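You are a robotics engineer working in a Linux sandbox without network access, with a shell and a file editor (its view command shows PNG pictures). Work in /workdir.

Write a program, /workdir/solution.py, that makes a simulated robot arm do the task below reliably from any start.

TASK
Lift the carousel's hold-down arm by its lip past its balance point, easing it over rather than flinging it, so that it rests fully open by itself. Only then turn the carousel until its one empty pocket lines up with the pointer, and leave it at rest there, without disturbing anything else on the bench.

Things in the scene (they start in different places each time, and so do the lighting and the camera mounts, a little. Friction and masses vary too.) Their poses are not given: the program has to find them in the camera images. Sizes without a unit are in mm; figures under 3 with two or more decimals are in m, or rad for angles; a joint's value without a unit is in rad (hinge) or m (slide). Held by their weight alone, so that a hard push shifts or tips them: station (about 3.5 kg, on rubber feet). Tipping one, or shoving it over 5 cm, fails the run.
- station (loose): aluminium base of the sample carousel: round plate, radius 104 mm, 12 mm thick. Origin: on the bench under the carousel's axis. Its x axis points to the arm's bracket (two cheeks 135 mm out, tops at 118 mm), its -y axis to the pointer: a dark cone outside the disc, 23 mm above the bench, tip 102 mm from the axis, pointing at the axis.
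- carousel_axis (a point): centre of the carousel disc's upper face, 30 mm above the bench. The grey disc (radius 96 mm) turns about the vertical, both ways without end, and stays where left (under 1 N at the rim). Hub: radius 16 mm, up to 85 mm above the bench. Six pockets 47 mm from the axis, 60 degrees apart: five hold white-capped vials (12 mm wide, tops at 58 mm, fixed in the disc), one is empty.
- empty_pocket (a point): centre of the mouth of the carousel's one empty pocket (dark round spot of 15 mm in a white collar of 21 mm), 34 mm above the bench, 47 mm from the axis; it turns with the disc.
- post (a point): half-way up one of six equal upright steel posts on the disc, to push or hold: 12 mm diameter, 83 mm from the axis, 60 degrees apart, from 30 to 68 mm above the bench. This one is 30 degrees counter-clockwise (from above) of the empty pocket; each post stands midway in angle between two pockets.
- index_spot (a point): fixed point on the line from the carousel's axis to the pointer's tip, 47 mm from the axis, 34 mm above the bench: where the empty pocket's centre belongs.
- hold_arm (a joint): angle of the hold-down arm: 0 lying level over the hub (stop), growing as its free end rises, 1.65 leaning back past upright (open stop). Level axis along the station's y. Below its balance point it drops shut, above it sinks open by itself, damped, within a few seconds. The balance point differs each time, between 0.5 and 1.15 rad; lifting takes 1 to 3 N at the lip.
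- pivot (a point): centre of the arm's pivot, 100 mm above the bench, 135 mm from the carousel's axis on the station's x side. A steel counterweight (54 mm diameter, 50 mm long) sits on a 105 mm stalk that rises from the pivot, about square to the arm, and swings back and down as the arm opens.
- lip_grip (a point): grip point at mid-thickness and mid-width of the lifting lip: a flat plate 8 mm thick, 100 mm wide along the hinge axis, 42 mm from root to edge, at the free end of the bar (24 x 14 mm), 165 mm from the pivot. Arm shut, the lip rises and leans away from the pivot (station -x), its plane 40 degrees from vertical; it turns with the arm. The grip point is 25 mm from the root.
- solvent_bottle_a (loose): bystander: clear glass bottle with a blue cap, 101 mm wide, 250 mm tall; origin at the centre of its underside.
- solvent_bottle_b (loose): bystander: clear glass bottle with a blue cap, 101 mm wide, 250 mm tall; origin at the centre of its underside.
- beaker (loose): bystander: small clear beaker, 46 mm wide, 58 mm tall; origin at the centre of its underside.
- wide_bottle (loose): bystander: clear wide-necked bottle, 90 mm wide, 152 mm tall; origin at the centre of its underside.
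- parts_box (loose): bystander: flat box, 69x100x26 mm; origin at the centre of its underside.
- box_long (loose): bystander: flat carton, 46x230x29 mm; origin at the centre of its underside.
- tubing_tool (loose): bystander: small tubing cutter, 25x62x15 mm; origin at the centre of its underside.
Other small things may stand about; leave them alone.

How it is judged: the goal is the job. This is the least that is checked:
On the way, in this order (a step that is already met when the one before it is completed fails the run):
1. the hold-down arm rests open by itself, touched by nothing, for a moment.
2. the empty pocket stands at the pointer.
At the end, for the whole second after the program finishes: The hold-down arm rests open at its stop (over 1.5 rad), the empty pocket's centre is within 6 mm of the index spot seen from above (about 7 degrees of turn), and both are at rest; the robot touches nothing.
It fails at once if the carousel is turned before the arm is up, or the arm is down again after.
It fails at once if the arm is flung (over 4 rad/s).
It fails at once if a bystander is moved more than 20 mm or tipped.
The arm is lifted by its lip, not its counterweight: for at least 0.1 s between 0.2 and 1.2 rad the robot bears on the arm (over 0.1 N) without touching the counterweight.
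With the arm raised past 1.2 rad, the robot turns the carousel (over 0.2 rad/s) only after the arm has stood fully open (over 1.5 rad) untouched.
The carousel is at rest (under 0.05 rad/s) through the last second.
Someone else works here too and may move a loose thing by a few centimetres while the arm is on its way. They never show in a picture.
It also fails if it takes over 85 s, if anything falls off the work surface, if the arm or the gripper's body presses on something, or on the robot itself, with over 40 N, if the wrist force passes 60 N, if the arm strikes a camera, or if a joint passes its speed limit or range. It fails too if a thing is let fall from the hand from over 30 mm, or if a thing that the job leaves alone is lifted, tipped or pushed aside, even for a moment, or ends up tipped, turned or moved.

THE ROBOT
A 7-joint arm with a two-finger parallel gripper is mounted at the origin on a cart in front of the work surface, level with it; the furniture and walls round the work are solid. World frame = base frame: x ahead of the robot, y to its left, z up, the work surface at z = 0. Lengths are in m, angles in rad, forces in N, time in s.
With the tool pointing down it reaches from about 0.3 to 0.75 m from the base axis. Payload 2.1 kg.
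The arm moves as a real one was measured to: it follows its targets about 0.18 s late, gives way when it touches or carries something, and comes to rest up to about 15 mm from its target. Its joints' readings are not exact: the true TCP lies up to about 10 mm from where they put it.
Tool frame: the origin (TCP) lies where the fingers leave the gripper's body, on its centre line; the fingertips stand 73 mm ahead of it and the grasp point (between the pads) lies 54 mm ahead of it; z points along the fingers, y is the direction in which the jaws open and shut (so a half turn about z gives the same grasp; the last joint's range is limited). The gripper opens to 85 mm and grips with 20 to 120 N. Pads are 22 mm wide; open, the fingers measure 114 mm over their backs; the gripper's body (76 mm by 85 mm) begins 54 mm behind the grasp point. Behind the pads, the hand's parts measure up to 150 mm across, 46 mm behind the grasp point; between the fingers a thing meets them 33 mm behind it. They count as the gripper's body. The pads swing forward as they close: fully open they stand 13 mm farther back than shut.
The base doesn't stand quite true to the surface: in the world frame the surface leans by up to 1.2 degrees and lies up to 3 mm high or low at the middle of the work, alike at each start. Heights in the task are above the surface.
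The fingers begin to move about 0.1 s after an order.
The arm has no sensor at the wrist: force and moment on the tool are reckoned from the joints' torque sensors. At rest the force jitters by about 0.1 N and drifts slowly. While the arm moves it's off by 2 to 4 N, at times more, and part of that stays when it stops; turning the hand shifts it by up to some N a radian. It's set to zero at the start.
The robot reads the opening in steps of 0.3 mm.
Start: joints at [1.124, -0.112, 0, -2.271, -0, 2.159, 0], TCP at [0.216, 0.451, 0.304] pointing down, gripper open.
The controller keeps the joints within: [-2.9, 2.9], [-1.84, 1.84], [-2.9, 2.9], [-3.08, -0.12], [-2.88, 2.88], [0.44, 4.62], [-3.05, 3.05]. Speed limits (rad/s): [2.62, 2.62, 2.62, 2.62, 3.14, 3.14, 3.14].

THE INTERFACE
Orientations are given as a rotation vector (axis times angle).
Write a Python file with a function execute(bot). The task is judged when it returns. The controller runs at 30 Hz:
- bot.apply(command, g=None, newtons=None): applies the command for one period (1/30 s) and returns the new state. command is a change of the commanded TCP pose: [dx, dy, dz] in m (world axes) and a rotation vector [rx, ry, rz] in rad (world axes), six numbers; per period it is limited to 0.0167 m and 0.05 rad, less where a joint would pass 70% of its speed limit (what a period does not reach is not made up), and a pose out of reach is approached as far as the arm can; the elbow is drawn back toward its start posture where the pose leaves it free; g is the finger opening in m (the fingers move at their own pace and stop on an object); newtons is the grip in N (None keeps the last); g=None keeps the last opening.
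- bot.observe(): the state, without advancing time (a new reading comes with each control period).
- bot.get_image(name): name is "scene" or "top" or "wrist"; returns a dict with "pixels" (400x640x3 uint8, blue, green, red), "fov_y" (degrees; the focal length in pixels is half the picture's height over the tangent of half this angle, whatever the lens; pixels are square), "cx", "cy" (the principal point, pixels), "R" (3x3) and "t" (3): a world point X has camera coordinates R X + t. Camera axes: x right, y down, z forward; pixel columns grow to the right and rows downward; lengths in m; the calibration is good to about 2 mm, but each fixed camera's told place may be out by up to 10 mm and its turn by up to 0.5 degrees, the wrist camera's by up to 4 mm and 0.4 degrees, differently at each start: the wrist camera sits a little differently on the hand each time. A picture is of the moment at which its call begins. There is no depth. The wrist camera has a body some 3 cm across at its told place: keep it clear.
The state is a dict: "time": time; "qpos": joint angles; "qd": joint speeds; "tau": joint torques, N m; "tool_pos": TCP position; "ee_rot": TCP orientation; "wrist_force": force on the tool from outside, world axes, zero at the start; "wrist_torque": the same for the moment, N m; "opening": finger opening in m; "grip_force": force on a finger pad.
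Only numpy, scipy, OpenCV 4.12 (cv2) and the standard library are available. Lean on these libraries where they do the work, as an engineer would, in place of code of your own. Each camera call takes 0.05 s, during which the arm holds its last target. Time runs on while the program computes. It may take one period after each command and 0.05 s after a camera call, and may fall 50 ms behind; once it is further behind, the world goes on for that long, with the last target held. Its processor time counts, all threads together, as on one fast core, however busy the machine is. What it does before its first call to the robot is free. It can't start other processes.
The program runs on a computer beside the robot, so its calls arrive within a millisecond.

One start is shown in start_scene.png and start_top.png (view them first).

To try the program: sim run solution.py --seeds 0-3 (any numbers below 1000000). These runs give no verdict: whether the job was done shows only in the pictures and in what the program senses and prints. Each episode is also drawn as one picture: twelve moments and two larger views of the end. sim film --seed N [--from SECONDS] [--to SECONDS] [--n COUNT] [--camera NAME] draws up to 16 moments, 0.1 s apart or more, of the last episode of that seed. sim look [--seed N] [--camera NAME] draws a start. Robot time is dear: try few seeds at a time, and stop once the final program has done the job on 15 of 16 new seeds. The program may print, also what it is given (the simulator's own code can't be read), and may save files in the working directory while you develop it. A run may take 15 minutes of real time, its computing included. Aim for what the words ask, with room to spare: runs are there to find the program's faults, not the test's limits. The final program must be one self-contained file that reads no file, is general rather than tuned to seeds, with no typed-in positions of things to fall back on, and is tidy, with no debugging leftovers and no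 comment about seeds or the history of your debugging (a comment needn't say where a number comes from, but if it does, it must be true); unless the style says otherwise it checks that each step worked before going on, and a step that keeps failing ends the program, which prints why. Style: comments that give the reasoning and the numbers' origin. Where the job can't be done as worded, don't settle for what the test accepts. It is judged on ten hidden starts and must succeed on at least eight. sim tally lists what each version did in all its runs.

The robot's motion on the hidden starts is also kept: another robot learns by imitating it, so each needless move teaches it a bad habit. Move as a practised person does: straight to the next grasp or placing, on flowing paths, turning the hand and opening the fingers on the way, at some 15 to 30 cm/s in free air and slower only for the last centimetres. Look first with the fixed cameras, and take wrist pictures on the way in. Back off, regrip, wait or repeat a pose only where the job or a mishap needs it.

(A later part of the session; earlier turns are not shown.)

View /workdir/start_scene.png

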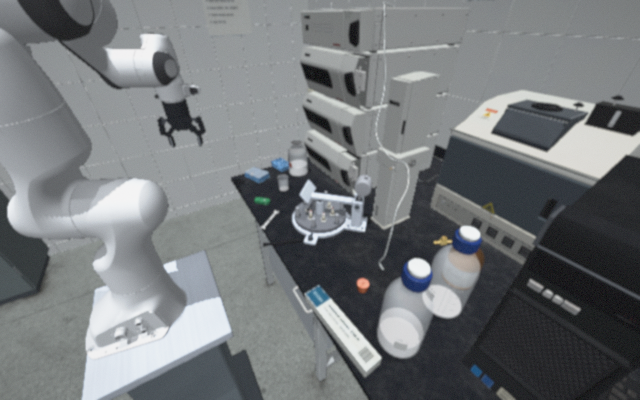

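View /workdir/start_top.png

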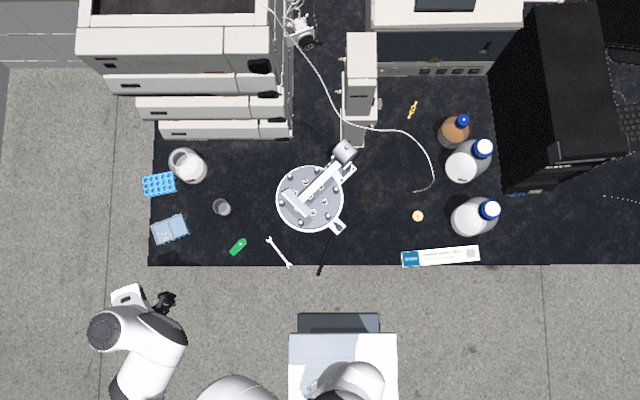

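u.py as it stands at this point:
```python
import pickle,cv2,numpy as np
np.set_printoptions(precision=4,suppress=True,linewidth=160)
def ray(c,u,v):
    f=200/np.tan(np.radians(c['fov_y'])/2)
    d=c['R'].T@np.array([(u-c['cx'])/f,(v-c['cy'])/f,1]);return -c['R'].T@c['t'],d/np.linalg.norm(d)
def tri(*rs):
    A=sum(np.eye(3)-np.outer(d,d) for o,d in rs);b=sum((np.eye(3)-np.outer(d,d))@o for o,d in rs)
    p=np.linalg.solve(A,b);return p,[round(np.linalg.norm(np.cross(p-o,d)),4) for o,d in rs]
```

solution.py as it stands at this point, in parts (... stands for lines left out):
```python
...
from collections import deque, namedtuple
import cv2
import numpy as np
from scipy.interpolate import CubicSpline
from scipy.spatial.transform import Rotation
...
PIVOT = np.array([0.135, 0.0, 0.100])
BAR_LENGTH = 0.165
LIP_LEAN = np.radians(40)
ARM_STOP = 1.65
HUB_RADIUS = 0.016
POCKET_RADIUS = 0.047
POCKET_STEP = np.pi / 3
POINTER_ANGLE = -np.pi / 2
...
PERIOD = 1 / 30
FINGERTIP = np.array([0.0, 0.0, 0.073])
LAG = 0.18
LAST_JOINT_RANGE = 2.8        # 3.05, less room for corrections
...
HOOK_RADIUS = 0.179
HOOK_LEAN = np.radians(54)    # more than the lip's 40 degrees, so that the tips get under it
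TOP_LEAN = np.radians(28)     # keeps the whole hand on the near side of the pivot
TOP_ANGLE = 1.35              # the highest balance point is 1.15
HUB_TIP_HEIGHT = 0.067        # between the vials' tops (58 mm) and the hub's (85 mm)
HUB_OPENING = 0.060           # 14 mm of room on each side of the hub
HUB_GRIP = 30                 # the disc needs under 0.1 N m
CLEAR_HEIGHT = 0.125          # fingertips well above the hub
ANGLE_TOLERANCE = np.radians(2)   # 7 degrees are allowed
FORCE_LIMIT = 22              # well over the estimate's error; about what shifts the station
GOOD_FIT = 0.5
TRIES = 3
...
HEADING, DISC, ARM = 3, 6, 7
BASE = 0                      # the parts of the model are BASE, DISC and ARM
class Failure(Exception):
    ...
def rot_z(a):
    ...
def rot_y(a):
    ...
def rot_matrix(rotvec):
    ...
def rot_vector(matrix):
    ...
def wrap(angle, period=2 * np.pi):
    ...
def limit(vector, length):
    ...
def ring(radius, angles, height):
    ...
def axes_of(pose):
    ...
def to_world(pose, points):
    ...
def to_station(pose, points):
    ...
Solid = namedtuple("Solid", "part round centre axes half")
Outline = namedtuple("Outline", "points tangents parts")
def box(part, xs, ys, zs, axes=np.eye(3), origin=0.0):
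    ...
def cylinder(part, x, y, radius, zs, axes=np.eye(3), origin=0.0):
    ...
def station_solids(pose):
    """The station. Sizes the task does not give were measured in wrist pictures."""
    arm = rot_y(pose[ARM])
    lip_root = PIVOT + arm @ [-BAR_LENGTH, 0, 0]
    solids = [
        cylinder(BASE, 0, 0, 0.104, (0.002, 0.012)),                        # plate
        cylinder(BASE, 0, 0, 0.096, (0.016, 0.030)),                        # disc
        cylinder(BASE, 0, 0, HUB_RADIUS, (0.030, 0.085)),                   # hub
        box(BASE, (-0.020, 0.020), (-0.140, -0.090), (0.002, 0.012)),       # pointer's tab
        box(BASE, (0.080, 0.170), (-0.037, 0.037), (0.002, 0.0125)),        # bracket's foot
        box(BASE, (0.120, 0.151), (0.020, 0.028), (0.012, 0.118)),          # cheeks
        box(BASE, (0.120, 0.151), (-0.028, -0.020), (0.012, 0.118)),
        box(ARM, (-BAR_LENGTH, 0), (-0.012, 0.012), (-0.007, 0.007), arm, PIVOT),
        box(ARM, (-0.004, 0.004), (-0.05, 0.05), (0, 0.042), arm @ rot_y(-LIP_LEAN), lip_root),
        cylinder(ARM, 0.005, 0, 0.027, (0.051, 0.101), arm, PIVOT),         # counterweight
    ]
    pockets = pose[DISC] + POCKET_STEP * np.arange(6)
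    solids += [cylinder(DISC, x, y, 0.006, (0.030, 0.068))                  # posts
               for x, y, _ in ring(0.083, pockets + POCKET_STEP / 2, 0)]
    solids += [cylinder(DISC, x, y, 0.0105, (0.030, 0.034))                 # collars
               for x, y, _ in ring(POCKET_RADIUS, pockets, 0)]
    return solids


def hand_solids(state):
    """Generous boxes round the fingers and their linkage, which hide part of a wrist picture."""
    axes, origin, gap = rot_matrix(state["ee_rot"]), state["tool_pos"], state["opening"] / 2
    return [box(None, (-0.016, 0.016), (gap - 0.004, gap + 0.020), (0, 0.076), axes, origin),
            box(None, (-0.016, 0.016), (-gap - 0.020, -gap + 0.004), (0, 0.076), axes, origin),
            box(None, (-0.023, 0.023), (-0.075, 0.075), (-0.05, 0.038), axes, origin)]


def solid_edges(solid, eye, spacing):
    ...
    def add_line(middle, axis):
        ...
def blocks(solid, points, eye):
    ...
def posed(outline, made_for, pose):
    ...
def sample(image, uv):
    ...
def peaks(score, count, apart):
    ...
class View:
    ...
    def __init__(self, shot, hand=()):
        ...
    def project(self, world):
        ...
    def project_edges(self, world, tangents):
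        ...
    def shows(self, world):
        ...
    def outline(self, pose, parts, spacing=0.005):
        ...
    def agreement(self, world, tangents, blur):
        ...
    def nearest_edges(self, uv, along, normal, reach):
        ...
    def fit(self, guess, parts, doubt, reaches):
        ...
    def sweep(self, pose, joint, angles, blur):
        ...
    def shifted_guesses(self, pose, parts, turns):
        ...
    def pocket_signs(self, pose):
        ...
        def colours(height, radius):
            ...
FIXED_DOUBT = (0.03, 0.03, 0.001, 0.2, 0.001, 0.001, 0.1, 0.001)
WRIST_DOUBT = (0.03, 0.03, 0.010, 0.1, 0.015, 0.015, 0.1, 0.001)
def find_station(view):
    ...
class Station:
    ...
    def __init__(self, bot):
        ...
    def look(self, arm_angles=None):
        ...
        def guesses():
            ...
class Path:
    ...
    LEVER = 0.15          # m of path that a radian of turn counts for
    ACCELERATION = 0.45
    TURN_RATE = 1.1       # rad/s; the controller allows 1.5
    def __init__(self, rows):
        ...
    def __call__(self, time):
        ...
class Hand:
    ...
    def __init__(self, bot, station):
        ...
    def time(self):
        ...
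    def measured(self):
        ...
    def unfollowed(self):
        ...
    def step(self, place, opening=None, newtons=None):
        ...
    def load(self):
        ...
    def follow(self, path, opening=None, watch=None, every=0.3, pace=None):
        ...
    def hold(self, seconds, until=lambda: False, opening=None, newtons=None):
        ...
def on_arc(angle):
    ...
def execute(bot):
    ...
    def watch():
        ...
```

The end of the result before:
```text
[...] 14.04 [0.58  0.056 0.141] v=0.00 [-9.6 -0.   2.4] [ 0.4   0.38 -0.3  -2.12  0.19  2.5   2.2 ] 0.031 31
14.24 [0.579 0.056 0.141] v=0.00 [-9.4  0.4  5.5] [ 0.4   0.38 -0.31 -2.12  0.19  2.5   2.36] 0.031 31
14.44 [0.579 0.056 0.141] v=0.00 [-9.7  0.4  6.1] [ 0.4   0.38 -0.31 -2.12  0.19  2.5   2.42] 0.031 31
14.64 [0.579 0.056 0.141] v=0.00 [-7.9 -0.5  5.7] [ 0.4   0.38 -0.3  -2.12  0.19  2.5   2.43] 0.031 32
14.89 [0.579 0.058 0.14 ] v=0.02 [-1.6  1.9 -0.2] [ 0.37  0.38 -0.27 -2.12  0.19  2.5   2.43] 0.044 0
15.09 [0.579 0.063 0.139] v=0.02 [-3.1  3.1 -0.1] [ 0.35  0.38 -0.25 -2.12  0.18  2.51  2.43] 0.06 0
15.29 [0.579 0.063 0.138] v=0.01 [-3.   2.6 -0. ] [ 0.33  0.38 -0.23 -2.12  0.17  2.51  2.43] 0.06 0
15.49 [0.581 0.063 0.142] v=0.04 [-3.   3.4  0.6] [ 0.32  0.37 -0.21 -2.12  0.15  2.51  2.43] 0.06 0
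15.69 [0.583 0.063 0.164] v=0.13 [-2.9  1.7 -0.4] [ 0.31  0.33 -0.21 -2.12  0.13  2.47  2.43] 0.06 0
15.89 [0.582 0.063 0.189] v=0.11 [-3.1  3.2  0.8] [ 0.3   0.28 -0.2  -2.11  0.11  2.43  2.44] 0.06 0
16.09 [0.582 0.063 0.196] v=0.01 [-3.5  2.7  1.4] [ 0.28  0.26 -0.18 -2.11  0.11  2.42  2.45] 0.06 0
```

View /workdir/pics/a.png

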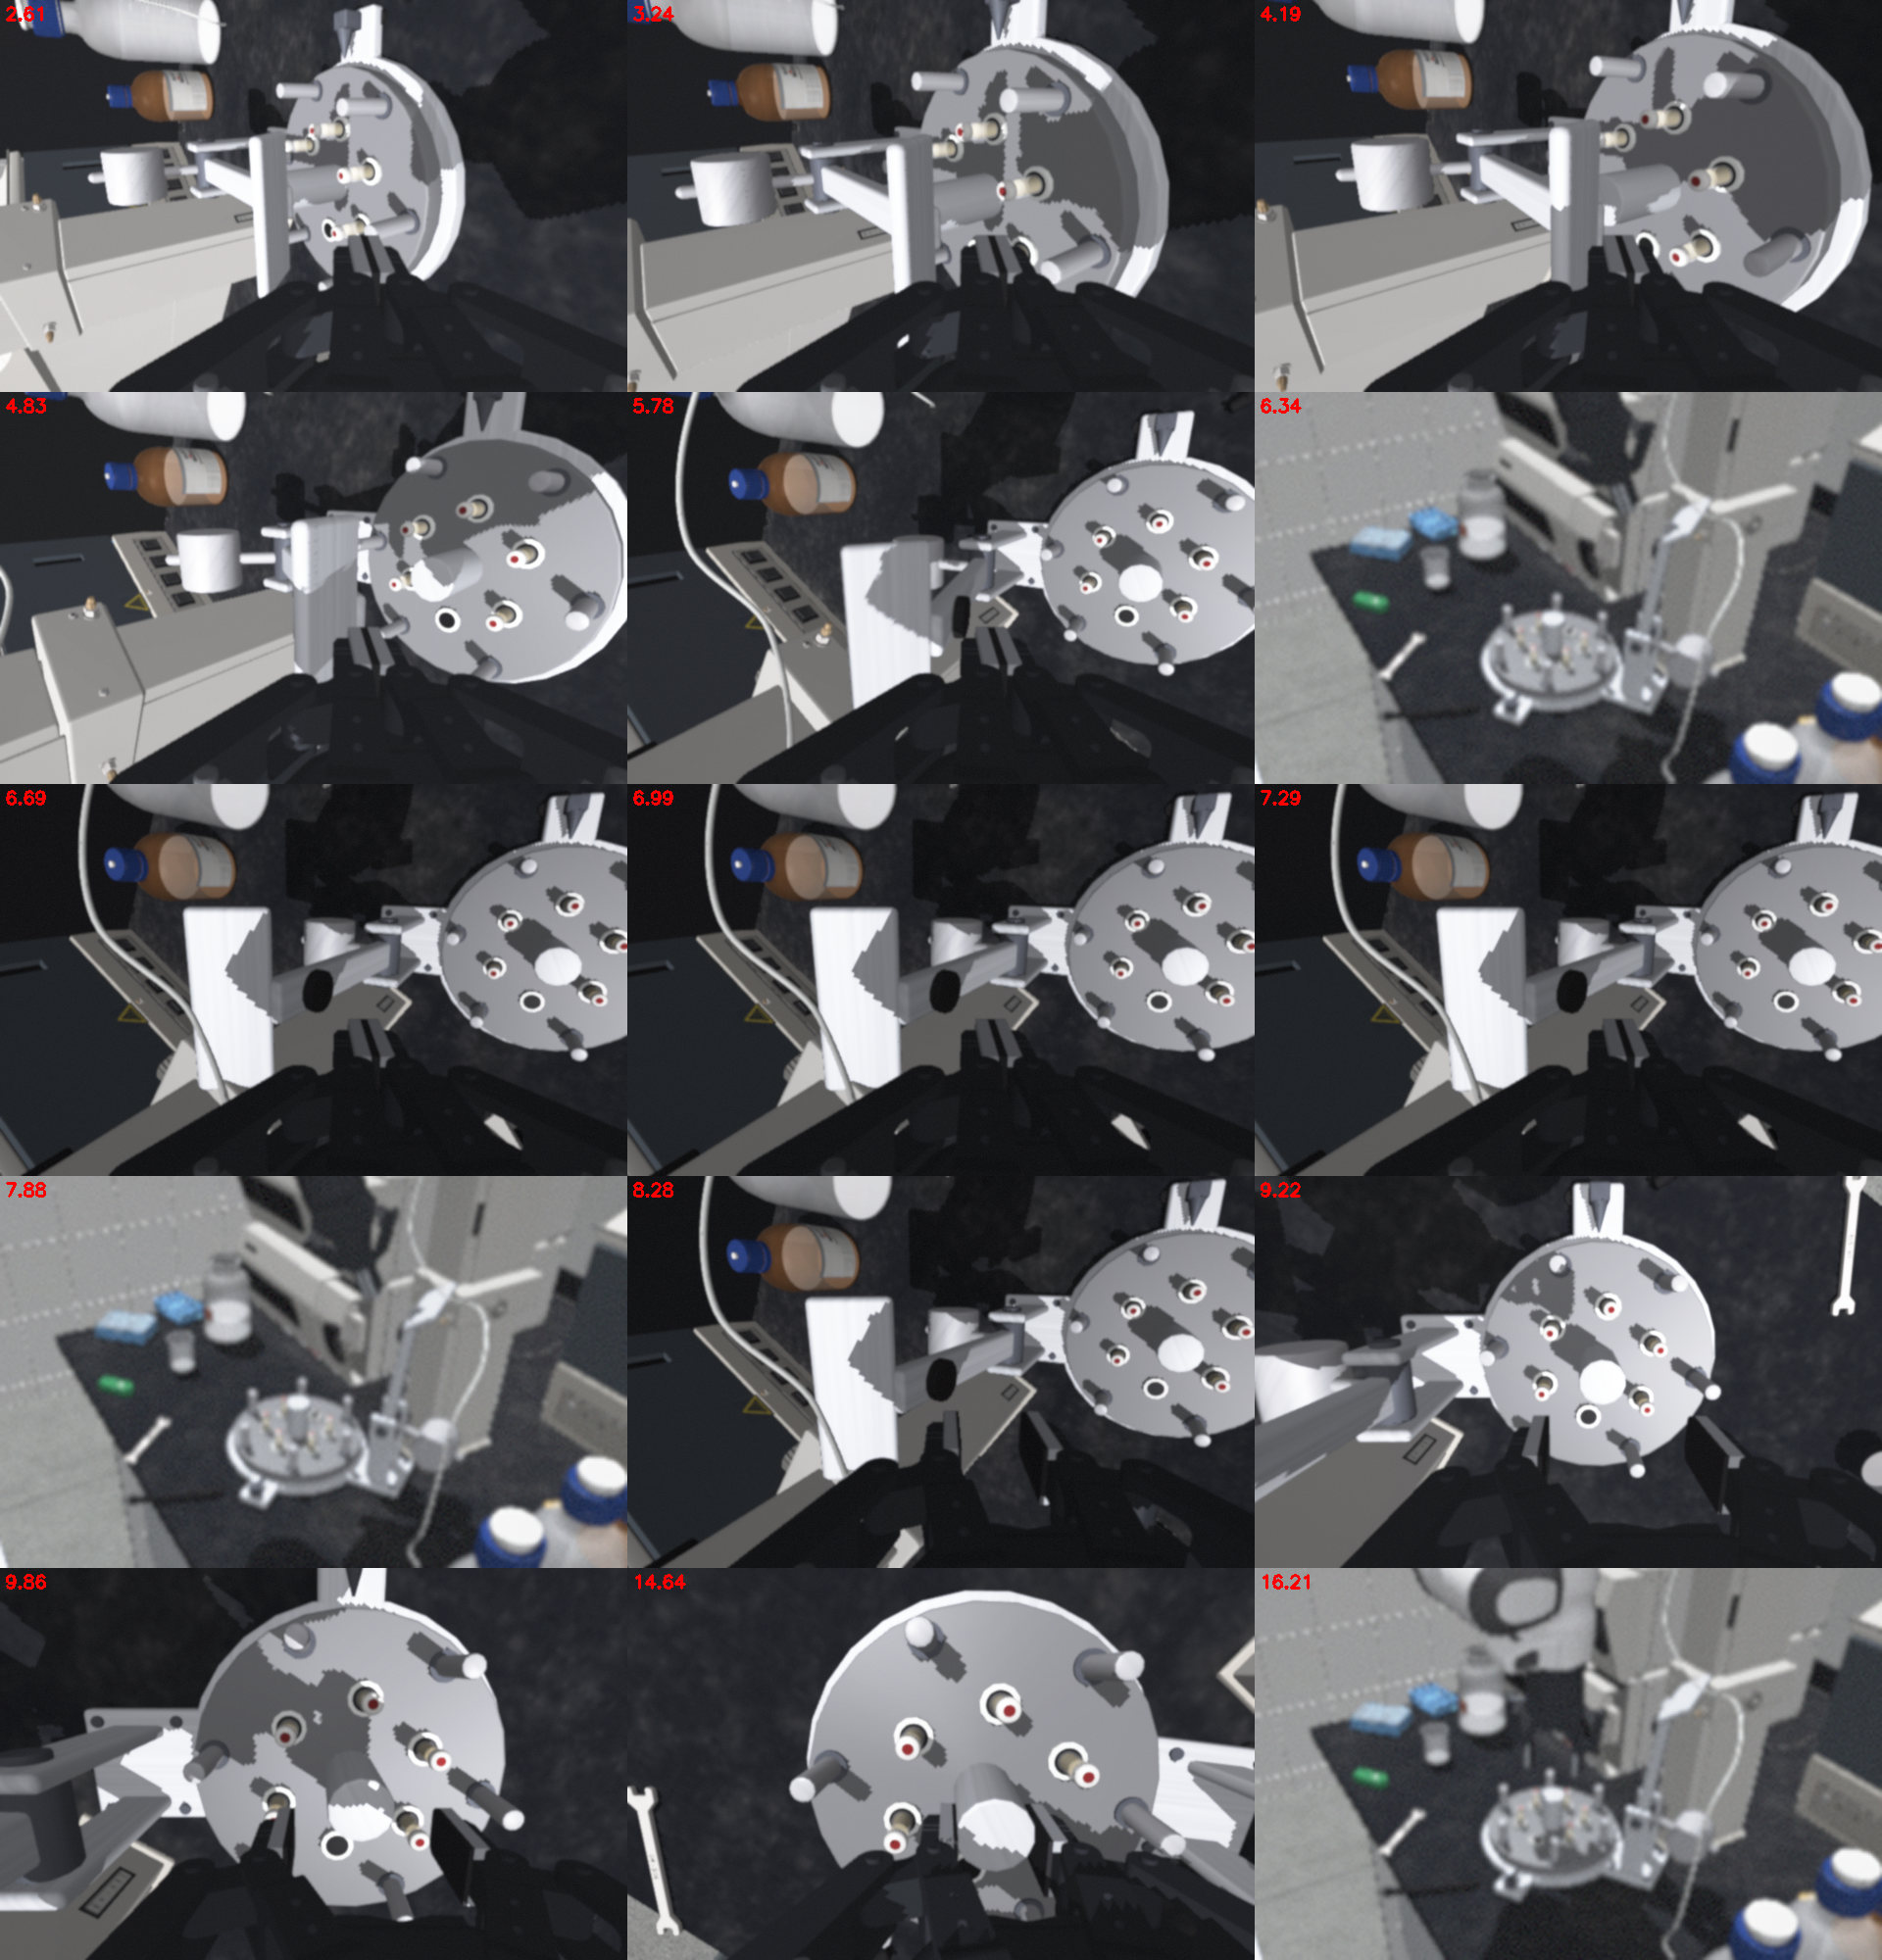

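```bash
cd /workdir; cat > t2.py <<'E'
from u import *
import solution as S,time,sys
from scipy.spatial.transform import Rotation as Ro
class B:
    def observe(s):return s.st
    def get_image(s,n):return s.c
import io,contextlib
rng=np.random.default_rng(0);wrong=[];right=[]
for f in('22197','31799'):
    log,ims=pickle.load(open(f'data/r_{f}.pkl','rb'))
    bot=B();bot.c=ims[0][1];st=S.Station(bot)
    for n,c,s in ims:
        if n!='wrist' or s['time']>11:continue
        bot.c=c;bot.st=s
        tip=S.to_station(st.pose,s['tool_pos']+S.rot_matrix(s['ee_rot'])@S.FINGERTIP)-S.PIVOT;ang=np.arctan2(tip[2],-tip[0]);r=np.hypot(tip[0],tip[2])
        if r<.187:st.pose[7]=max(st.pose[7],ang if s['time']<7 else 0)
        with contextlib.redirect_stdout(io.StringIO()): ok=st.look([1] if st.disc_known else None)
        if not ok:continue
        v=S.View(c,S.hand_solids(s));t=time.process_time()
        p=v.sweep(st.pose,7,np.clip(st.pose[7]+np.arange(-.15,.46,.015),0,1.65),2);a0=p[7]
        p,q=v.fit(p,(7,),[1e-4]*7+[.1],(5,3,3));t=time.process_time()-t
        st.pose[7]=p[7]
        ws=[]
        for d in(-.5,-.3,-.15,.15,.3):
            w=st.pose.copy();w[7]+=d;w,qq=v.fit(w,(7,),[1e-4]*7+[.1],(5,3,3))
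            if abs(w[7]-p[7])>.06:ws.append(qq)
        print('%.2f finger %.3f r %.3f y %.3f arm %.3f %.3f q %.2f wrongq %.2f n=%d  %.0fms'%(s['time'],ang,r,tip[1],a0,p[7],q,max(ws+[0]),len(v.outline(p,(7,)).points),t*1e3))
        for k in range(12):
            g=st.pose.copy();a=rng.uniform(0,7);g[:2]+=rng.uniform(.004,.04)*np.array([np.cos(a),np.sin(a)])
            w,qq=v.fit(g,(0,6),S.WRIST_DOUBT,(10,7,5,3,3));e=np.linalg.norm(S.to_world(w,np.array([-.04,0,.1]))-S.to_world(st.pose,np.array([-.04,0,.1])))
            (wrong if e>.004 else right).append((qq,e))
    yaw=[];c=np.cumsum([l[0][5] for l in log])
    for l,cc in list(zip(log,c))[::4]:
        R=S.rot_matrix(l[2]['ee_rot'])
        if l[2]['time']>(13 if f=='31799' else 12.4) and l[2]['time']<15:print('%.2f cmd %.3f yaw %.3f'%(l[2]['time'],cc+1.124,np.arctan2(R[1,0],R[0,0])))
print(np.array(sorted(wrong)[-12:]),np.array(sorted(right)[:8]),len(wrong),len(right))
E
OMP_NUM_THREADS=1 OPENBLAS_NUM_THREADS=1 python3 t2.py
```

```text
1.03 finger 0.213 r 0.485 y 0.042 arm 0.000 0.002 q 0.51 wrongq 0.28 n=87  19ms
1.36 finger 0.192 r 0.441 y 0.013 arm 0.002 0.007 q 0.52 wrongq 0.31 n=148  19ms
1.68 finger 0.192 r 0.353 y -0.010 arm 0.007 0.011 q 0.43 wrongq 0.25 n=176  20ms
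1.99 finger 0.118 r 0.297 y -0.016 arm 0.000 0.001 q 0.40 wrongq 0.26 n=162  20ms
2.31 finger 0.057 r 0.257 y -0.005 arm 0.000 -0.002 q 0.36 wrongq 0.23 n=157  21ms
2.62 finger 0.017 r 0.226 y 0.002 arm 0.000 -0.003 q 0.42 wrongq 0.20 n=158  20ms
2.94 finger -0.022 r 0.205 y 0.002 arm 0.000 -0.003 q 0.38 wrongq 0.18 n=139  19ms
3.26 finger -0.047 r 0.190 y 0.002 arm 0.000 -0.003 q 0.33 wrongq 0.15 n=128  17ms
3.58 finger -0.037 r 0.181 y 0.002 arm 0.000 -0.004 q 0.30 wrongq 0.13 n=127  17ms
3.89 finger -0.017 r 0.180 y 0.005 arm 0.000 -0.007 q 0.26 wrongq 0.13 n=133  19ms
4.21 finger 0.177 r 0.177 y 0.005 arm 0.222 0.222 q 0.34 wrongq 0.15 n=122  19ms
4.53 finger 0.486 r 0.178 y 0.003 arm 0.471 0.467 q 0.34 wrongq 0.14 n=100  17ms
4.84 finger 0.696 r 0.183 y -0.002 arm 0.861 0.864 q 0.33 wrongq 0.17 n=79  18ms
5.16 finger 0.885 r 0.184 y -0.003 arm 0.810 0.812 q 0.28 wrongq 0.12 n=94  16ms
5.47 finger 1.099 r 0.188 y -0.004 arm 1.037 1.039 q 0.31 wrongq 0.14 n=82  18ms
5.79 finger 1.264 r 0.183 y -0.002 arm 1.354 1.348 q 0.21 wrongq 0.19 n=77  17ms
6.12 finger 1.374 r 0.178 y 0.002 arm 1.650 1.669 q 0.28 wrongq 0.28 n=136  18ms
6.42 finger 1.377 r 0.176 y 0.003 arm 1.650 1.668 q 0.28 wrongq 0.22 n=135  17ms
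6.72 finger 1.373 r 0.176 y 0.003 arm 1.650 1.667 q 0.26 wrongq 0.21 n=131  20ms
7.06 finger 1.371 r 0.176 y 0.004 arm 1.650 1.667 q 0.30 wrongq 0.21 n=131  19ms
7.36 finger 1.372 r 0.176 y 0.004 arm 1.650 1.669 q 0.30 wrongq 0.20 n=131  20ms
7.66 finger 1.373 r 0.178 y 0.003 arm 1.650 1.669 q 0.26 wrongq 0.23 n=131  19ms
8.04 finger 1.335 r 0.178 y 0.002 arm 1.650 1.669 q 0.26 wrongq 0.20 n=129  20ms
8.36 finger 1.083 r 0.174 y -0.001 arm 1.650 1.666 q 0.29 wrongq 0.23 n=127  19ms
8.68 finger 0.743 r 0.172 y -0.004 arm 1.606 1.610 q 0.27 wrongq 0.23 n=94  16ms
8.99 finger 0.370 r 0.152 y -0.005 arm 1.650 1.650 q 0.00 wrongq 0.07 n=57  16ms
9.31 finger 0.068 r 0.138 y -0.003 arm 1.635 1.635 q 0.00 wrongq 0.00 n=22  14ms
9.62 finger -0.095 r 0.134 y 0.000 arm 1.650 1.650 q 0.00 wrongq 0.00 n=12  15ms
10.86 finger -0.245 r 0.142 y 0.003 arm 1.500 1.500 q 0.00 wrongq 0.00 n=3  13ms
12.51 cmd -0.641 yaw -0.421
12.64 cmd -0.788 yaw -0.568
12.78 cmd -0.935 yaw -0.715
12.91 cmd -1.081 yaw -0.862
13.04 cmd -1.222 yaw -1.009
13.18 cmd -1.316 yaw -1.148
13.31 cmd -1.357 yaw -1.255
13.44 cmd -1.359 yaw -1.317
13.57 cmd -1.355 yaw -1.342
13.71 cmd -1.347 yaw -1.350
13.89 cmd -1.337 yaw -1.351
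14.03 cmd -1.326 yaw -1.348
14.16 cmd -1.318 yaw -1.344
14.29 cmd -1.310 yaw -1.342
14.43 cmd -1.303 yaw -1.341
14.56 cmd -1.296 yaw -1.334
14.69 cmd -1.293 yaw -1.324
14.82 cmd -1.293 yaw -1.315
14.96 cmd -1.295 yaw -1.310
1.03 finger 0.210 r 0.543 y -0.052 arm 0.015 0.015 q 0.00 wrongq 0.33 n=27  16ms
1.35 finger 0.199 r 0.469 y -0.016 arm 0.015 0.011 q 0.47 wrongq 0.29 n=124  18ms
1.67 finger 0.190 r 0.397 y -0.002 arm 0.086 0.088 q 0.45 wrongq 0.39 n=177  19ms
1.98 finger 0.157 r 0.325 y 0.007 arm 0.000 0.002 q 0.45 wrongq 0.27 n=175  18ms
2.30 finger 0.088 r 0.272 y 0.005 arm 0.002 0.001 q 0.39 wrongq 0.27 n=160  20ms
2.61 finger 0.054 r 0.259 y -0.005 arm 0.000 -0.001 q 0.40 wrongq 0.23 n=156  17ms
2.92 finger 0.020 r 0.221 y -0.001 arm 0.000 -0.002 q 0.37 wrongq 0.18 n=157  18ms
3.24 finger -0.037 r 0.201 y -0.002 arm 0.000 -0.001 q 0.34 wrongq 0.15 n=132  17ms
3.56 finger -0.055 r 0.189 y -0.003 arm 0.000 -0.001 q 0.33 wrongq 0.17 n=121  17ms
3.88 finger -0.032 r 0.179 y -0.002 arm 0.000 -0.000 q 0.31 wrongq 0.20 n=123  17ms
4.19 finger 0.091 r 0.176 y 0.007 arm 0.121 0.113 q 0.38 wrongq 0.19 n=130  19ms
4.51 finger 0.296 r 0.175 y 0.010 arm 0.311 0.318 q 0.40 wrongq 0.24 n=116  17ms
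4.83 finger 0.533 r 0.177 y 0.006 arm 0.488 0.484 q 0.45 wrongq 0.22 n=112  17ms
5.14 finger 0.727 r 0.180 y -0.004 arm 0.652 0.654 q 0.18 wrongq 0.27 n=92  17ms
5.46 finger 0.911 r 0.181 y -0.012 arm 0.911 0.902 q 0.29 wrongq 0.18 n=89  17ms
5.78 finger 1.127 r 0.184 y -0.009 arm 1.307 1.302 q 0.29 wrongq 0.25 n=106  17ms
6.09 finger 1.298 r 0.184 y -0.006 arm 1.650 1.663 q 0.27 wrongq 0.28 n=131  17ms
6.39 finger 1.364 r 0.179 y 0.001 arm 1.650 1.662 q 0.28 wrongq 0.32 n=134  17ms
6.69 finger 1.352 r 0.177 y 0.003 arm 1.650 1.663 q 0.28 wrongq 0.31 n=132  18ms
6.99 finger 1.353 r 0.177 y 0.003 arm 1.650 1.662 q 0.29 wrongq 0.21 n=132  17ms
7.29 finger 1.351 r 0.177 y 0.003 arm 1.650 1.662 q 0.29 wrongq 0.19 n=133  16ms
7.62 finger 1.350 r 0.176 y 0.003 arm 1.650 1.663 q 0.32 wrongq 0.22 n=133  20ms
7.92 finger 1.347 r 0.176 y 0.003 arm 1.650 1.662 q 0.29 wrongq 0.25 n=132  17ms
8.28 finger 1.338 r 0.178 y 0.004 arm 1.650 1.661 q 0.31 wrongq 0.28 n=131  18ms
8.59 finger 1.139 r 0.176 y 0.005 arm 1.650 1.659 q 0.34 wrongq 0.21 n=131  17ms
8.91 finger 0.798 r 0.170 y -0.001 arm 1.614 1.613 q 0.20 wrongq 0.19 n=102  16ms
9.22 finger 0.429 r 0.148 y -0.005 arm 1.568 1.568 q 0.00 wrongq 0.23 n=49  13ms
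9.54 finger 0.093 r 0.136 y -0.001 arm 1.650 1.650 q 0.00 wrongq 0.00 n=25  13ms
9.86 finger -0.080 r 0.135 y 0.001 arm 1.650 1.650 q 0.00 wrongq 0.00 n=14  12ms
13.07 cmd -1.360 yaw -1.178
13.21 cmd -1.506 yaw -1.325
13.34 cmd -1.653 yaw -1.471
13.47 cmd -1.799 yaw -1.618
13.61 cmd -1.946 yaw -1.764
13.74 cmd -2.093 yaw -1.910
13.88 cmd -2.240 yaw -2.057
14.01 cmd -2.356 yaw -2.201
14.14 cmd -2.418 yaw -2.324
14.28 cmd -2.431 yaw -2.405
14.41 cmd -2.429 yaw -2.444
14.54 cmd -2.422 yaw -2.458
14.72 cmd -2.412 yaw -2.462
14.86 cmd -2.401 yaw -2.461
14.99 cmd -2.390 yaw -2.456
[[0.4354 0.0062]
 [0.4393 0.0136]
 [0.445  0.0073]
 [0.4536 0.008 ]
 [0.4538 0.0055]
 [0.4589 0.0101]
 [0.4608 0.0063]
 [0.4648 0.0057]
 [0.4937 0.0096]
 [0.5092 0.0077]
 [0.5174 0.0042]
 [0.6063 0.0058]] [[0.3871 0.0007]
 [0.4639 0.0039]
 [0.4921 0.0022]
 [0.5067 0.004 ]
 [0.5079 0.0023]
 [0.5256 0.0033]
 [0.5284 0.002 ]
 [0.5319 0.0022]] 619 77
```

```bash
cd /workdir; cat > t3.py <<'E'
from u import *
import solution as S,time,sys
class B:
    def observe(s):return s.st
    def get_image(s,n):return s.c
import io,contextlib
L=[]
for f in('22197','31799'):
    log,ims=pickle.load(open(f'data/r_{f}.pkl','rb'))
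    bot=B();bot.c=ims[0][1];st=S.Station(bot)
    for n,c,s in ims:
        if n!='wrist' or s['time']>9:continue
        bot.c=c;bot.st=s
        with contextlib.redirect_stdout(io.StringIO()): ok=st.look([1] if st.disc_known else None)
        if s['time']<3.7:continue
        v=S.View(c,S.hand_solids(s));A=np.arange(0,1.7,.02);sc=[]
        for a in A:
            p=st.pose.copy();p[7]=a;o=v.outline(p,(7,));w,t=S.posed(o,p,p)
            sc.append(v.agreement(w[None],t[None],2.5)[0]*len(w)/np.sqrt(len(w)*120) if len(w) else 0)
        sc=np.array(sc);a=A[sc.argmax()];st.pose[7]=a
        print('%.2f a %.2f best %.3f second %.3f at %.2f'%(s['time'],a,sc.max(),sc[abs(A-a)>.1].max(),A[np.where(abs(A-a)>.1,sc,-1).argmax()]))
        if 4.7<s['time']<6.5:
            im=c['pixels'].copy();o=v.outline(st.pose,(7,),.003)
            for q in v.project(S.posed(o,st.pose,st.pose)[0]):cv2.circle(im,tuple(q.round().astype(int)),1,(0,0,255),-1)
            cv2.polylines(im,[np.c_[A*350+20,390-sc*200].astype(np.int32)],False,(0,255,0));L.append(im)
cv2.imwrite('pics/a.png',np.vstack([np.hstack(L[i:i+3]) for i in range(0,12,3)]))
E
OMP_NUM_THREADS=1 OPENBLAS_NUM_THREADS=1 python3 t3.py
```

View /workdir/pics/a.png

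```text
3.89 a 0.00 best 0.186 second 0.108 at 0.12
4.21 a 0.22 best 0.219 second 0.055 at 0.34
4.53 a 0.68 best 0.203 second 0.139 at 0.46
4.84 a 0.86 best 0.232 second 0.140 at 1.68
5.16 a 0.84 best 0.116 second 0.103 at 1.02
5.47 a 1.04 best 0.152 second 0.079 at 0.92
5.79 a 1.36 best 0.131 second 0.119 at 1.24
6.12 a 1.66 best 0.255 second 0.166 at 1.56
6.42 a 1.66 best 0.259 second 0.167 at 1.56
6.72 a 1.66 best 0.260 second 0.165 at 1.56
7.06 a 1.66 best 0.264 second 0.170 at 1.56
7.36 a 1.66 best 0.262 second 0.165 at 1.56
7.66 a 1.66 best 0.264 second 0.167 at 1.56
8.04 a 1.66 best 0.258 second 0.156 at 1.56
8.36 a 1.66 best 0.206 second 0.162 at 1.56
8.68 a 1.56 best 0.122 second 0.112 at 1.66
8.99 a 1.66 best 0.098 second 0.072 at 1.52
3.88 a 0.00 best 0.177 second 0.073 at 0.14
4.19 a 0.12 best 0.240 second 0.079 at 0.00
4.51 a 0.32 best 0.231 second 0.117 at 0.46
4.83 a 0.50 best 0.216 second 0.123 at 0.62
5.14 a 0.70 best 0.191 second 0.163 at 0.90
5.46 a 0.90 best 0.184 second 0.120 at 1.14
5.78 a 1.30 best 0.254 second 0.104 at 1.14
6.09 a 1.66 best 0.257 second 0.173 at 1.56
6.39 a 1.66 best 0.272 second 0.187 at 1.56
6.69 a 1.66 best 0.300 second 0.184 at 1.56
6.99 a 1.66 best 0.300 second 0.184 at 1.56
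7.29 a 1.66 best 0.298 second 0.184 at 1.56
7.62 a 1.66 best 0.296 second 0.183 at 1.56
7.92 a 1.66 best 0.294 second 0.184 at 1.56
8.28 a 1.66 best 0.315 second 0.187 at 1.54
8.59 a 1.66 best 0.278 second 0.172 at 1.56
8.91 a 1.62 best 0.189 second 0.121 at 1.52
```

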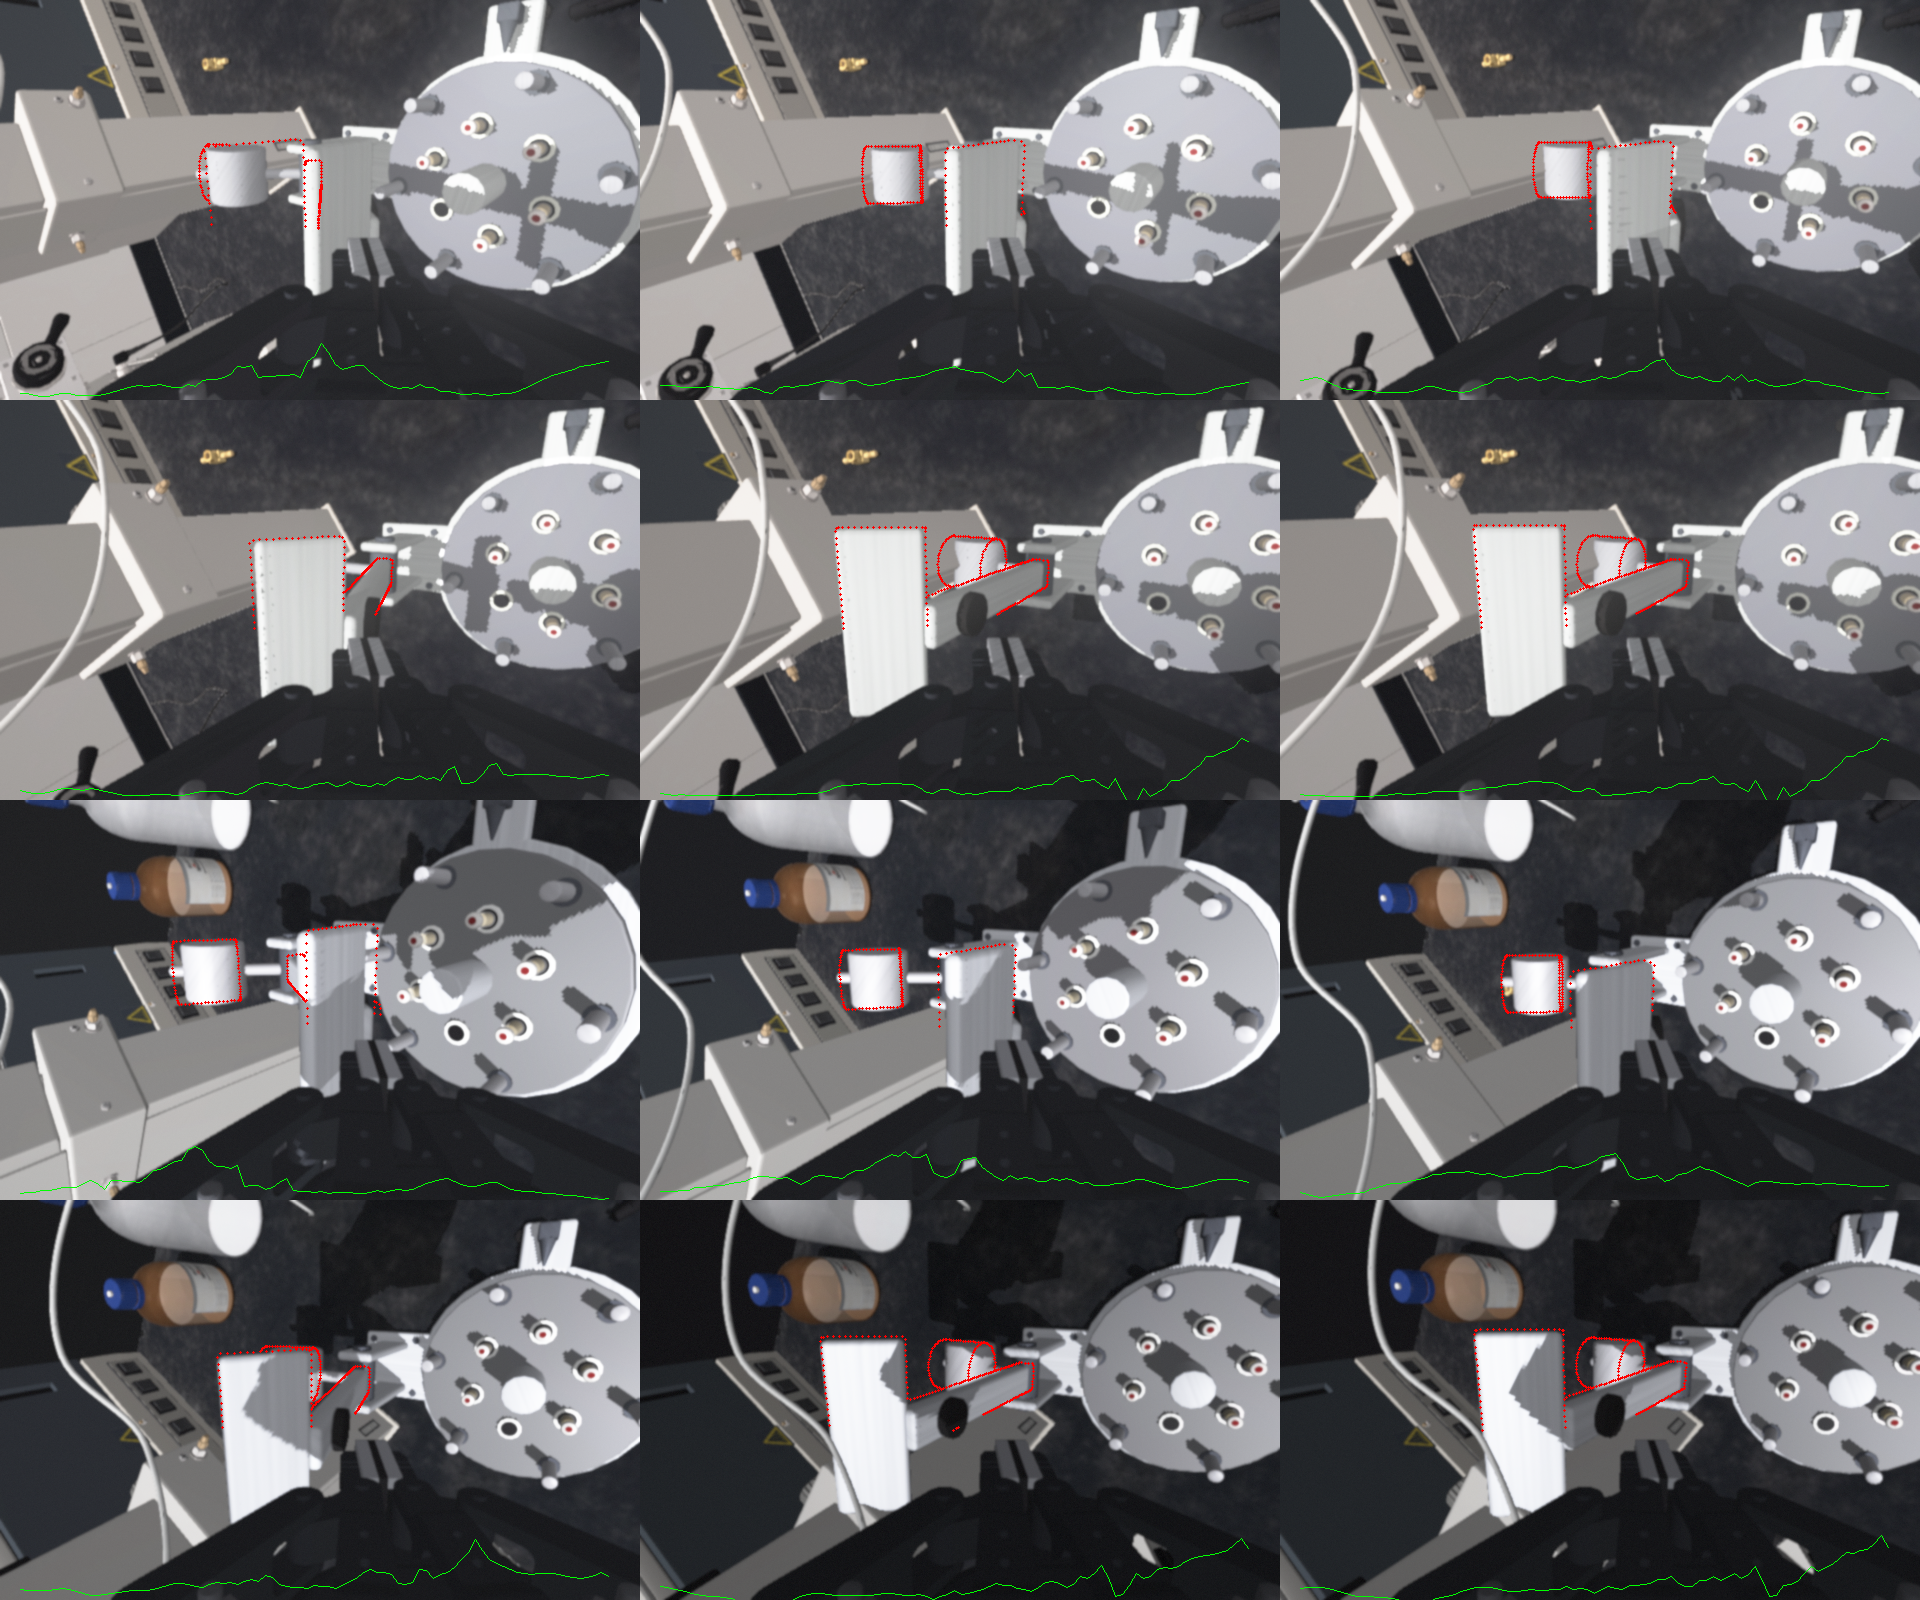

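```bash
cd /workdir; python3 - <<'E'
s=open('solution.py').read()
s=s.replace("(-0.016, 0.016), (gap - 0.004, gap + 0.020), (0, 0.076)","(-0.013, 0.013), (gap - 0.004, gap + 0.019), (0, 0.074)")
s=s.replace("(-0.016, 0.016), (-gap - 0.020, -gap + 0.004), (0, 0.076)","(-0.013, 0.013), (-gap - 0.019, -gap + 0.004), (0, 0.074)")
s=s.replace("(-0.023, 0.023), (-0.075, 0.075), (-0.05, 0.038)","(-0.017, 0.017), (-0.075, 0.075), (-0.05, 0.034)")
s=s.replace("cylinder(ARM, 0.005, 0, 0.027, (0.051, 0.101), arm, PIVOT), ","cylinder(ARM, 0.008, 0, 0.027, (0.051, 0.101), arm, PIVOT), ")
open('solution.py','w').write(s)
E
cat > t3.py <<'E'
from u import *
import solution as S,time,sys
class B:
    def observe(s):return s.st
    def get_image(s,n):return s.c
import io,contextlib
L=[]
def lip(a,i):
    arm=S.rot_y(a);return S.box(7,(-.004+i,.004-i),(-.05+i,.05-i),(i,.042-i),arm@S.rot_y(-S.LIP_LEAN),S.PIVOT+arm@[-.165,0,0])
for f in('22197','31799'):
    log,ims=pickle.load(open(f'data/r_{f}.pkl','rb'))
    bot=B();bot.c=ims[0][1];st=S.Station(bot)
    for n,c,s in ims:
        if n!='wrist' or s['time']>9:continue
        bot.c=c;bot.st=s
        with contextlib.redirect_stdout(io.StringIO()): ok=st.look([1] if st.disc_known else None)
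        if s['time']<3.7:continue
        v=S.View(c,S.hand_solids(s));A=np.arange(0,1.7,.015);eye=S.to_station(st.pose,v.eye);ax=S.axes_of(st.pose);out='%.2f'%s['time']
        for ins in(0,.0008,.0015):
          sc=[]
          for a in A:
            P,T=S.solid_edges(lip(a,ins),eye,.004);w=S.to_world(st.pose,P);k=v.shows(w)
            sc.append(v.agreement(w[k][None],(T@ax.T)[k][None],2.5)[0] if k.sum()>20 else 0)
          sc=np.array(sc);a=A[sc.argmax()];st.pose[7]=a
          out+=' | a %.2f best %.2f 2nd %.2f at %.2f'%(a,sc.max(),sc[abs(A-a)>.1].max(),A[np.where(abs(A-a)>.1,sc,-1).argmax()])
        print(out)
E
OMP_NUM_THREADS=1 OPENBLAS_NUM_THREADS=1 python3 t3.py
```

```text
3.89 | a 0.00 best 0.23 2nd 0.21 at 0.12 | a 0.00 best 0.25 2nd 0.22 at 0.10 | a 0.10 best 0.26 2nd 0.21 at 0.00
4.21 | a 0.18 best 0.31 2nd 0.24 at 1.03 | a 0.20 best 0.33 2nd 0.24 at 1.02 | a 0.33 best 0.29 2nd 0.26 at 0.20
4.53 | a 0.46 best 0.30 2nd 0.25 at 0.66 | a 0.65 best 0.26 2nd 0.25 at 0.48 | a 0.65 best 0.34 2nd 0.26 at 0.48
4.84 | a 0.82 best 0.30 2nd 0.29 at 0.63 | a 0.85 best 0.29 2nd 0.20 at 0.66 | a 0.81 best 0.32 2nd 0.19 at 0.65
5.16 | a 0.81 best 0.28 2nd 0.27 at 1.02 | a 1.00 best 0.29 2nd 0.20 at 0.85 | a 1.00 best 0.34 2nd 0.24 at 0.85
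5.47 | a 1.03 best 0.29 2nd 0.23 at 1.26 | a 1.03 best 0.39 2nd 0.22 at 1.24 | a 1.03 best 0.33 2nd 0.26 at 1.24
5.79 | a 1.35 best 0.32 2nd 0.19 at 1.67 | a 1.35 best 0.47 2nd 0.18 at 1.14 | a 1.35 best 0.44 2nd 0.19 at 1.65
6.12 | a 1.68 best 0.39 2nd 0.18 at 1.38 | a 1.68 best 0.48 2nd 0.18 at 1.17 | a 1.67 best 0.46 2nd 0.20 at 1.40
6.42 | a 1.68 best 0.41 2nd 0.17 at 1.38 | a 1.68 best 0.50 2nd 0.18 at 1.38 | a 1.67 best 0.47 2nd 0.19 at 1.40
6.72 | a 1.67 best 0.43 2nd 0.16 at 1.38 | a 1.67 best 0.51 2nd 0.19 at 1.38 | a 1.67 best 0.48 2nd 0.15 at 0.69
7.06 | a 1.67 best 0.42 2nd 0.16 at 1.38 | a 1.67 best 0.51 2nd 0.18 at 1.38 | a 1.67 best 0.47 2nd 0.16 at 1.40
7.36 | a 1.68 best 0.42 2nd 0.17 at 1.38 | a 1.67 best 0.50 2nd 0.17 at 1.38 | a 1.67 best 0.47 2nd 0.17 at 1.40
7.66 | a 1.68 best 0.42 2nd 0.18 at 1.38 | a 1.67 best 0.51 2nd 0.17 at 1.38 | a 1.67 best 0.47 2nd 0.18 at 1.40
8.04 | a 1.67 best 0.43 2nd 0.14 at 1.54 | a 1.68 best 0.51 2nd 0.19 at 1.38 | a 1.67 best 0.47 2nd 0.20 at 1.38
8.36 | a 1.67 best 0.35 2nd 0.18 at 1.33 | a 1.68 best 0.55 2nd 0.23 at 1.35 | a 1.68 best 0.54 2nd 0.22 at 1.35
8.68 | a 0.99 best 0.09 2nd 0.08 at 1.23 | a 1.02 best 0.09 2nd 0.05 at 0.82 | a 0.84 best 0.04 2nd 0.04 at 1.02
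8.99 | a 0.70 best 0.08 2nd 0.08 at 0.84 | a 0.82 best 0.11 2nd 0.10 at 0.69 | a 0.67 best 0.08 2nd 0.07 at 0.57
3.88 | a 0.14 best 0.29 2nd 0.23 at 0.46 | a 0.00 best 0.26 2nd 0.25 at 0.12 | a 0.12 best 0.31 2nd 0.18 at 0.00
4.19 | a 0.94 best 0.26 2nd 0.21 at 0.07 | a 0.12 best 0.29 2nd 0.27 at 0.93 | a 0.91 best 0.28 2nd 0.28 at 0.20
4.51 | a 0.28 best 0.33 2nd 0.24 at 0.45 | a 0.28 best 0.26 2nd 0.20 at 0.45 | a 0.43 best 0.22 2nd 0.17 at 0.33
4.83 | a 0.48 best 0.28 2nd 0.13 at 1.20 | a 0.53 best 0.30 2nd 0.14 at 0.66 | a 0.53 best 0.32 2nd 0.17 at 0.65
5.14 | a 0.89 best 0.31 2nd 0.20 at 0.69 | a 0.69 best 0.34 2nd 0.33 at 0.89 | a 0.69 best 0.35 2nd 0.24 at 0.89
5.46 | a 0.89 best 0.22 2nd 0.19 at 1.11 | a 0.90 best 0.25 2nd 0.18 at 1.14 | a 0.90 best 0.26 2nd 0.14 at 1.14
5.78 | a 1.30 best 0.39 2nd 0.24 at 1.65 | a 1.30 best 0.47 2nd 0.23 at 1.65 | a 1.30 best 0.44 2nd 0.24 at 1.64
6.09 | a 1.67 best 0.44 2nd 0.24 at 1.36 | a 1.67 best 0.55 2nd 0.24 at 1.36 | a 1.67 best 0.55 2nd 0.19 at 1.36
6.39 | a 1.67 best 0.46 2nd 0.20 at 1.29 | a 1.67 best 0.55 2nd 0.18 at 1.29 | a 1.67 best 0.51 2nd 0.18 at 1.38
6.69 | a 1.67 best 0.49 2nd 0.19 at 1.54 | a 1.67 best 0.57 2nd 0.18 at 1.54 | a 1.67 best 0.53 2nd 0.16 at 1.38
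6.99 | a 1.67 best 0.50 2nd 0.20 at 1.54 | a 1.67 best 0.57 2nd 0.17 at 1.54 | a 1.67 best 0.53 2nd 0.16 at 1.38
7.29 | a 1.67 best 0.50 2nd 0.20 at 1.54 | a 1.67 best 0.57 2nd 0.17 at 1.54 | a 1.67 best 0.52 2nd 0.17 at 1.38
7.62 | a 1.67 best 0.50 2nd 0.20 at 1.54 | a 1.67 best 0.57 2nd 0.16 at 1.54 | a 1.67 best 0.52 2nd 0.16 at 1.38
7.92 | a 1.67 best 0.49 2nd 0.20 at 1.54 | a 1.67 best 0.57 2nd 0.16 at 1.54 | a 1.67 best 0.53 2nd 0.16 at 1.38
8.28 | a 1.67 best 0.50 2nd 0.19 at 1.54 | a 1.67 best 0.58 2nd 0.18 at 1.53 | a 1.67 best 0.54 2nd 0.16 at 1.53
8.59 | a 1.67 best 0.42 2nd 0.16 at 1.09 | a 1.67 best 0.56 2nd 0.14 at 1.51 | a 1.67 best 0.58 2nd 0.13 at 1.51
8.91 | a 1.00 best 0.17 2nd 0.13 at 1.29 | a 1.02 best 0.19 2nd 0.11 at 0.77 | a 1.02 best 0.16 2nd 0.14 at 0.77
```

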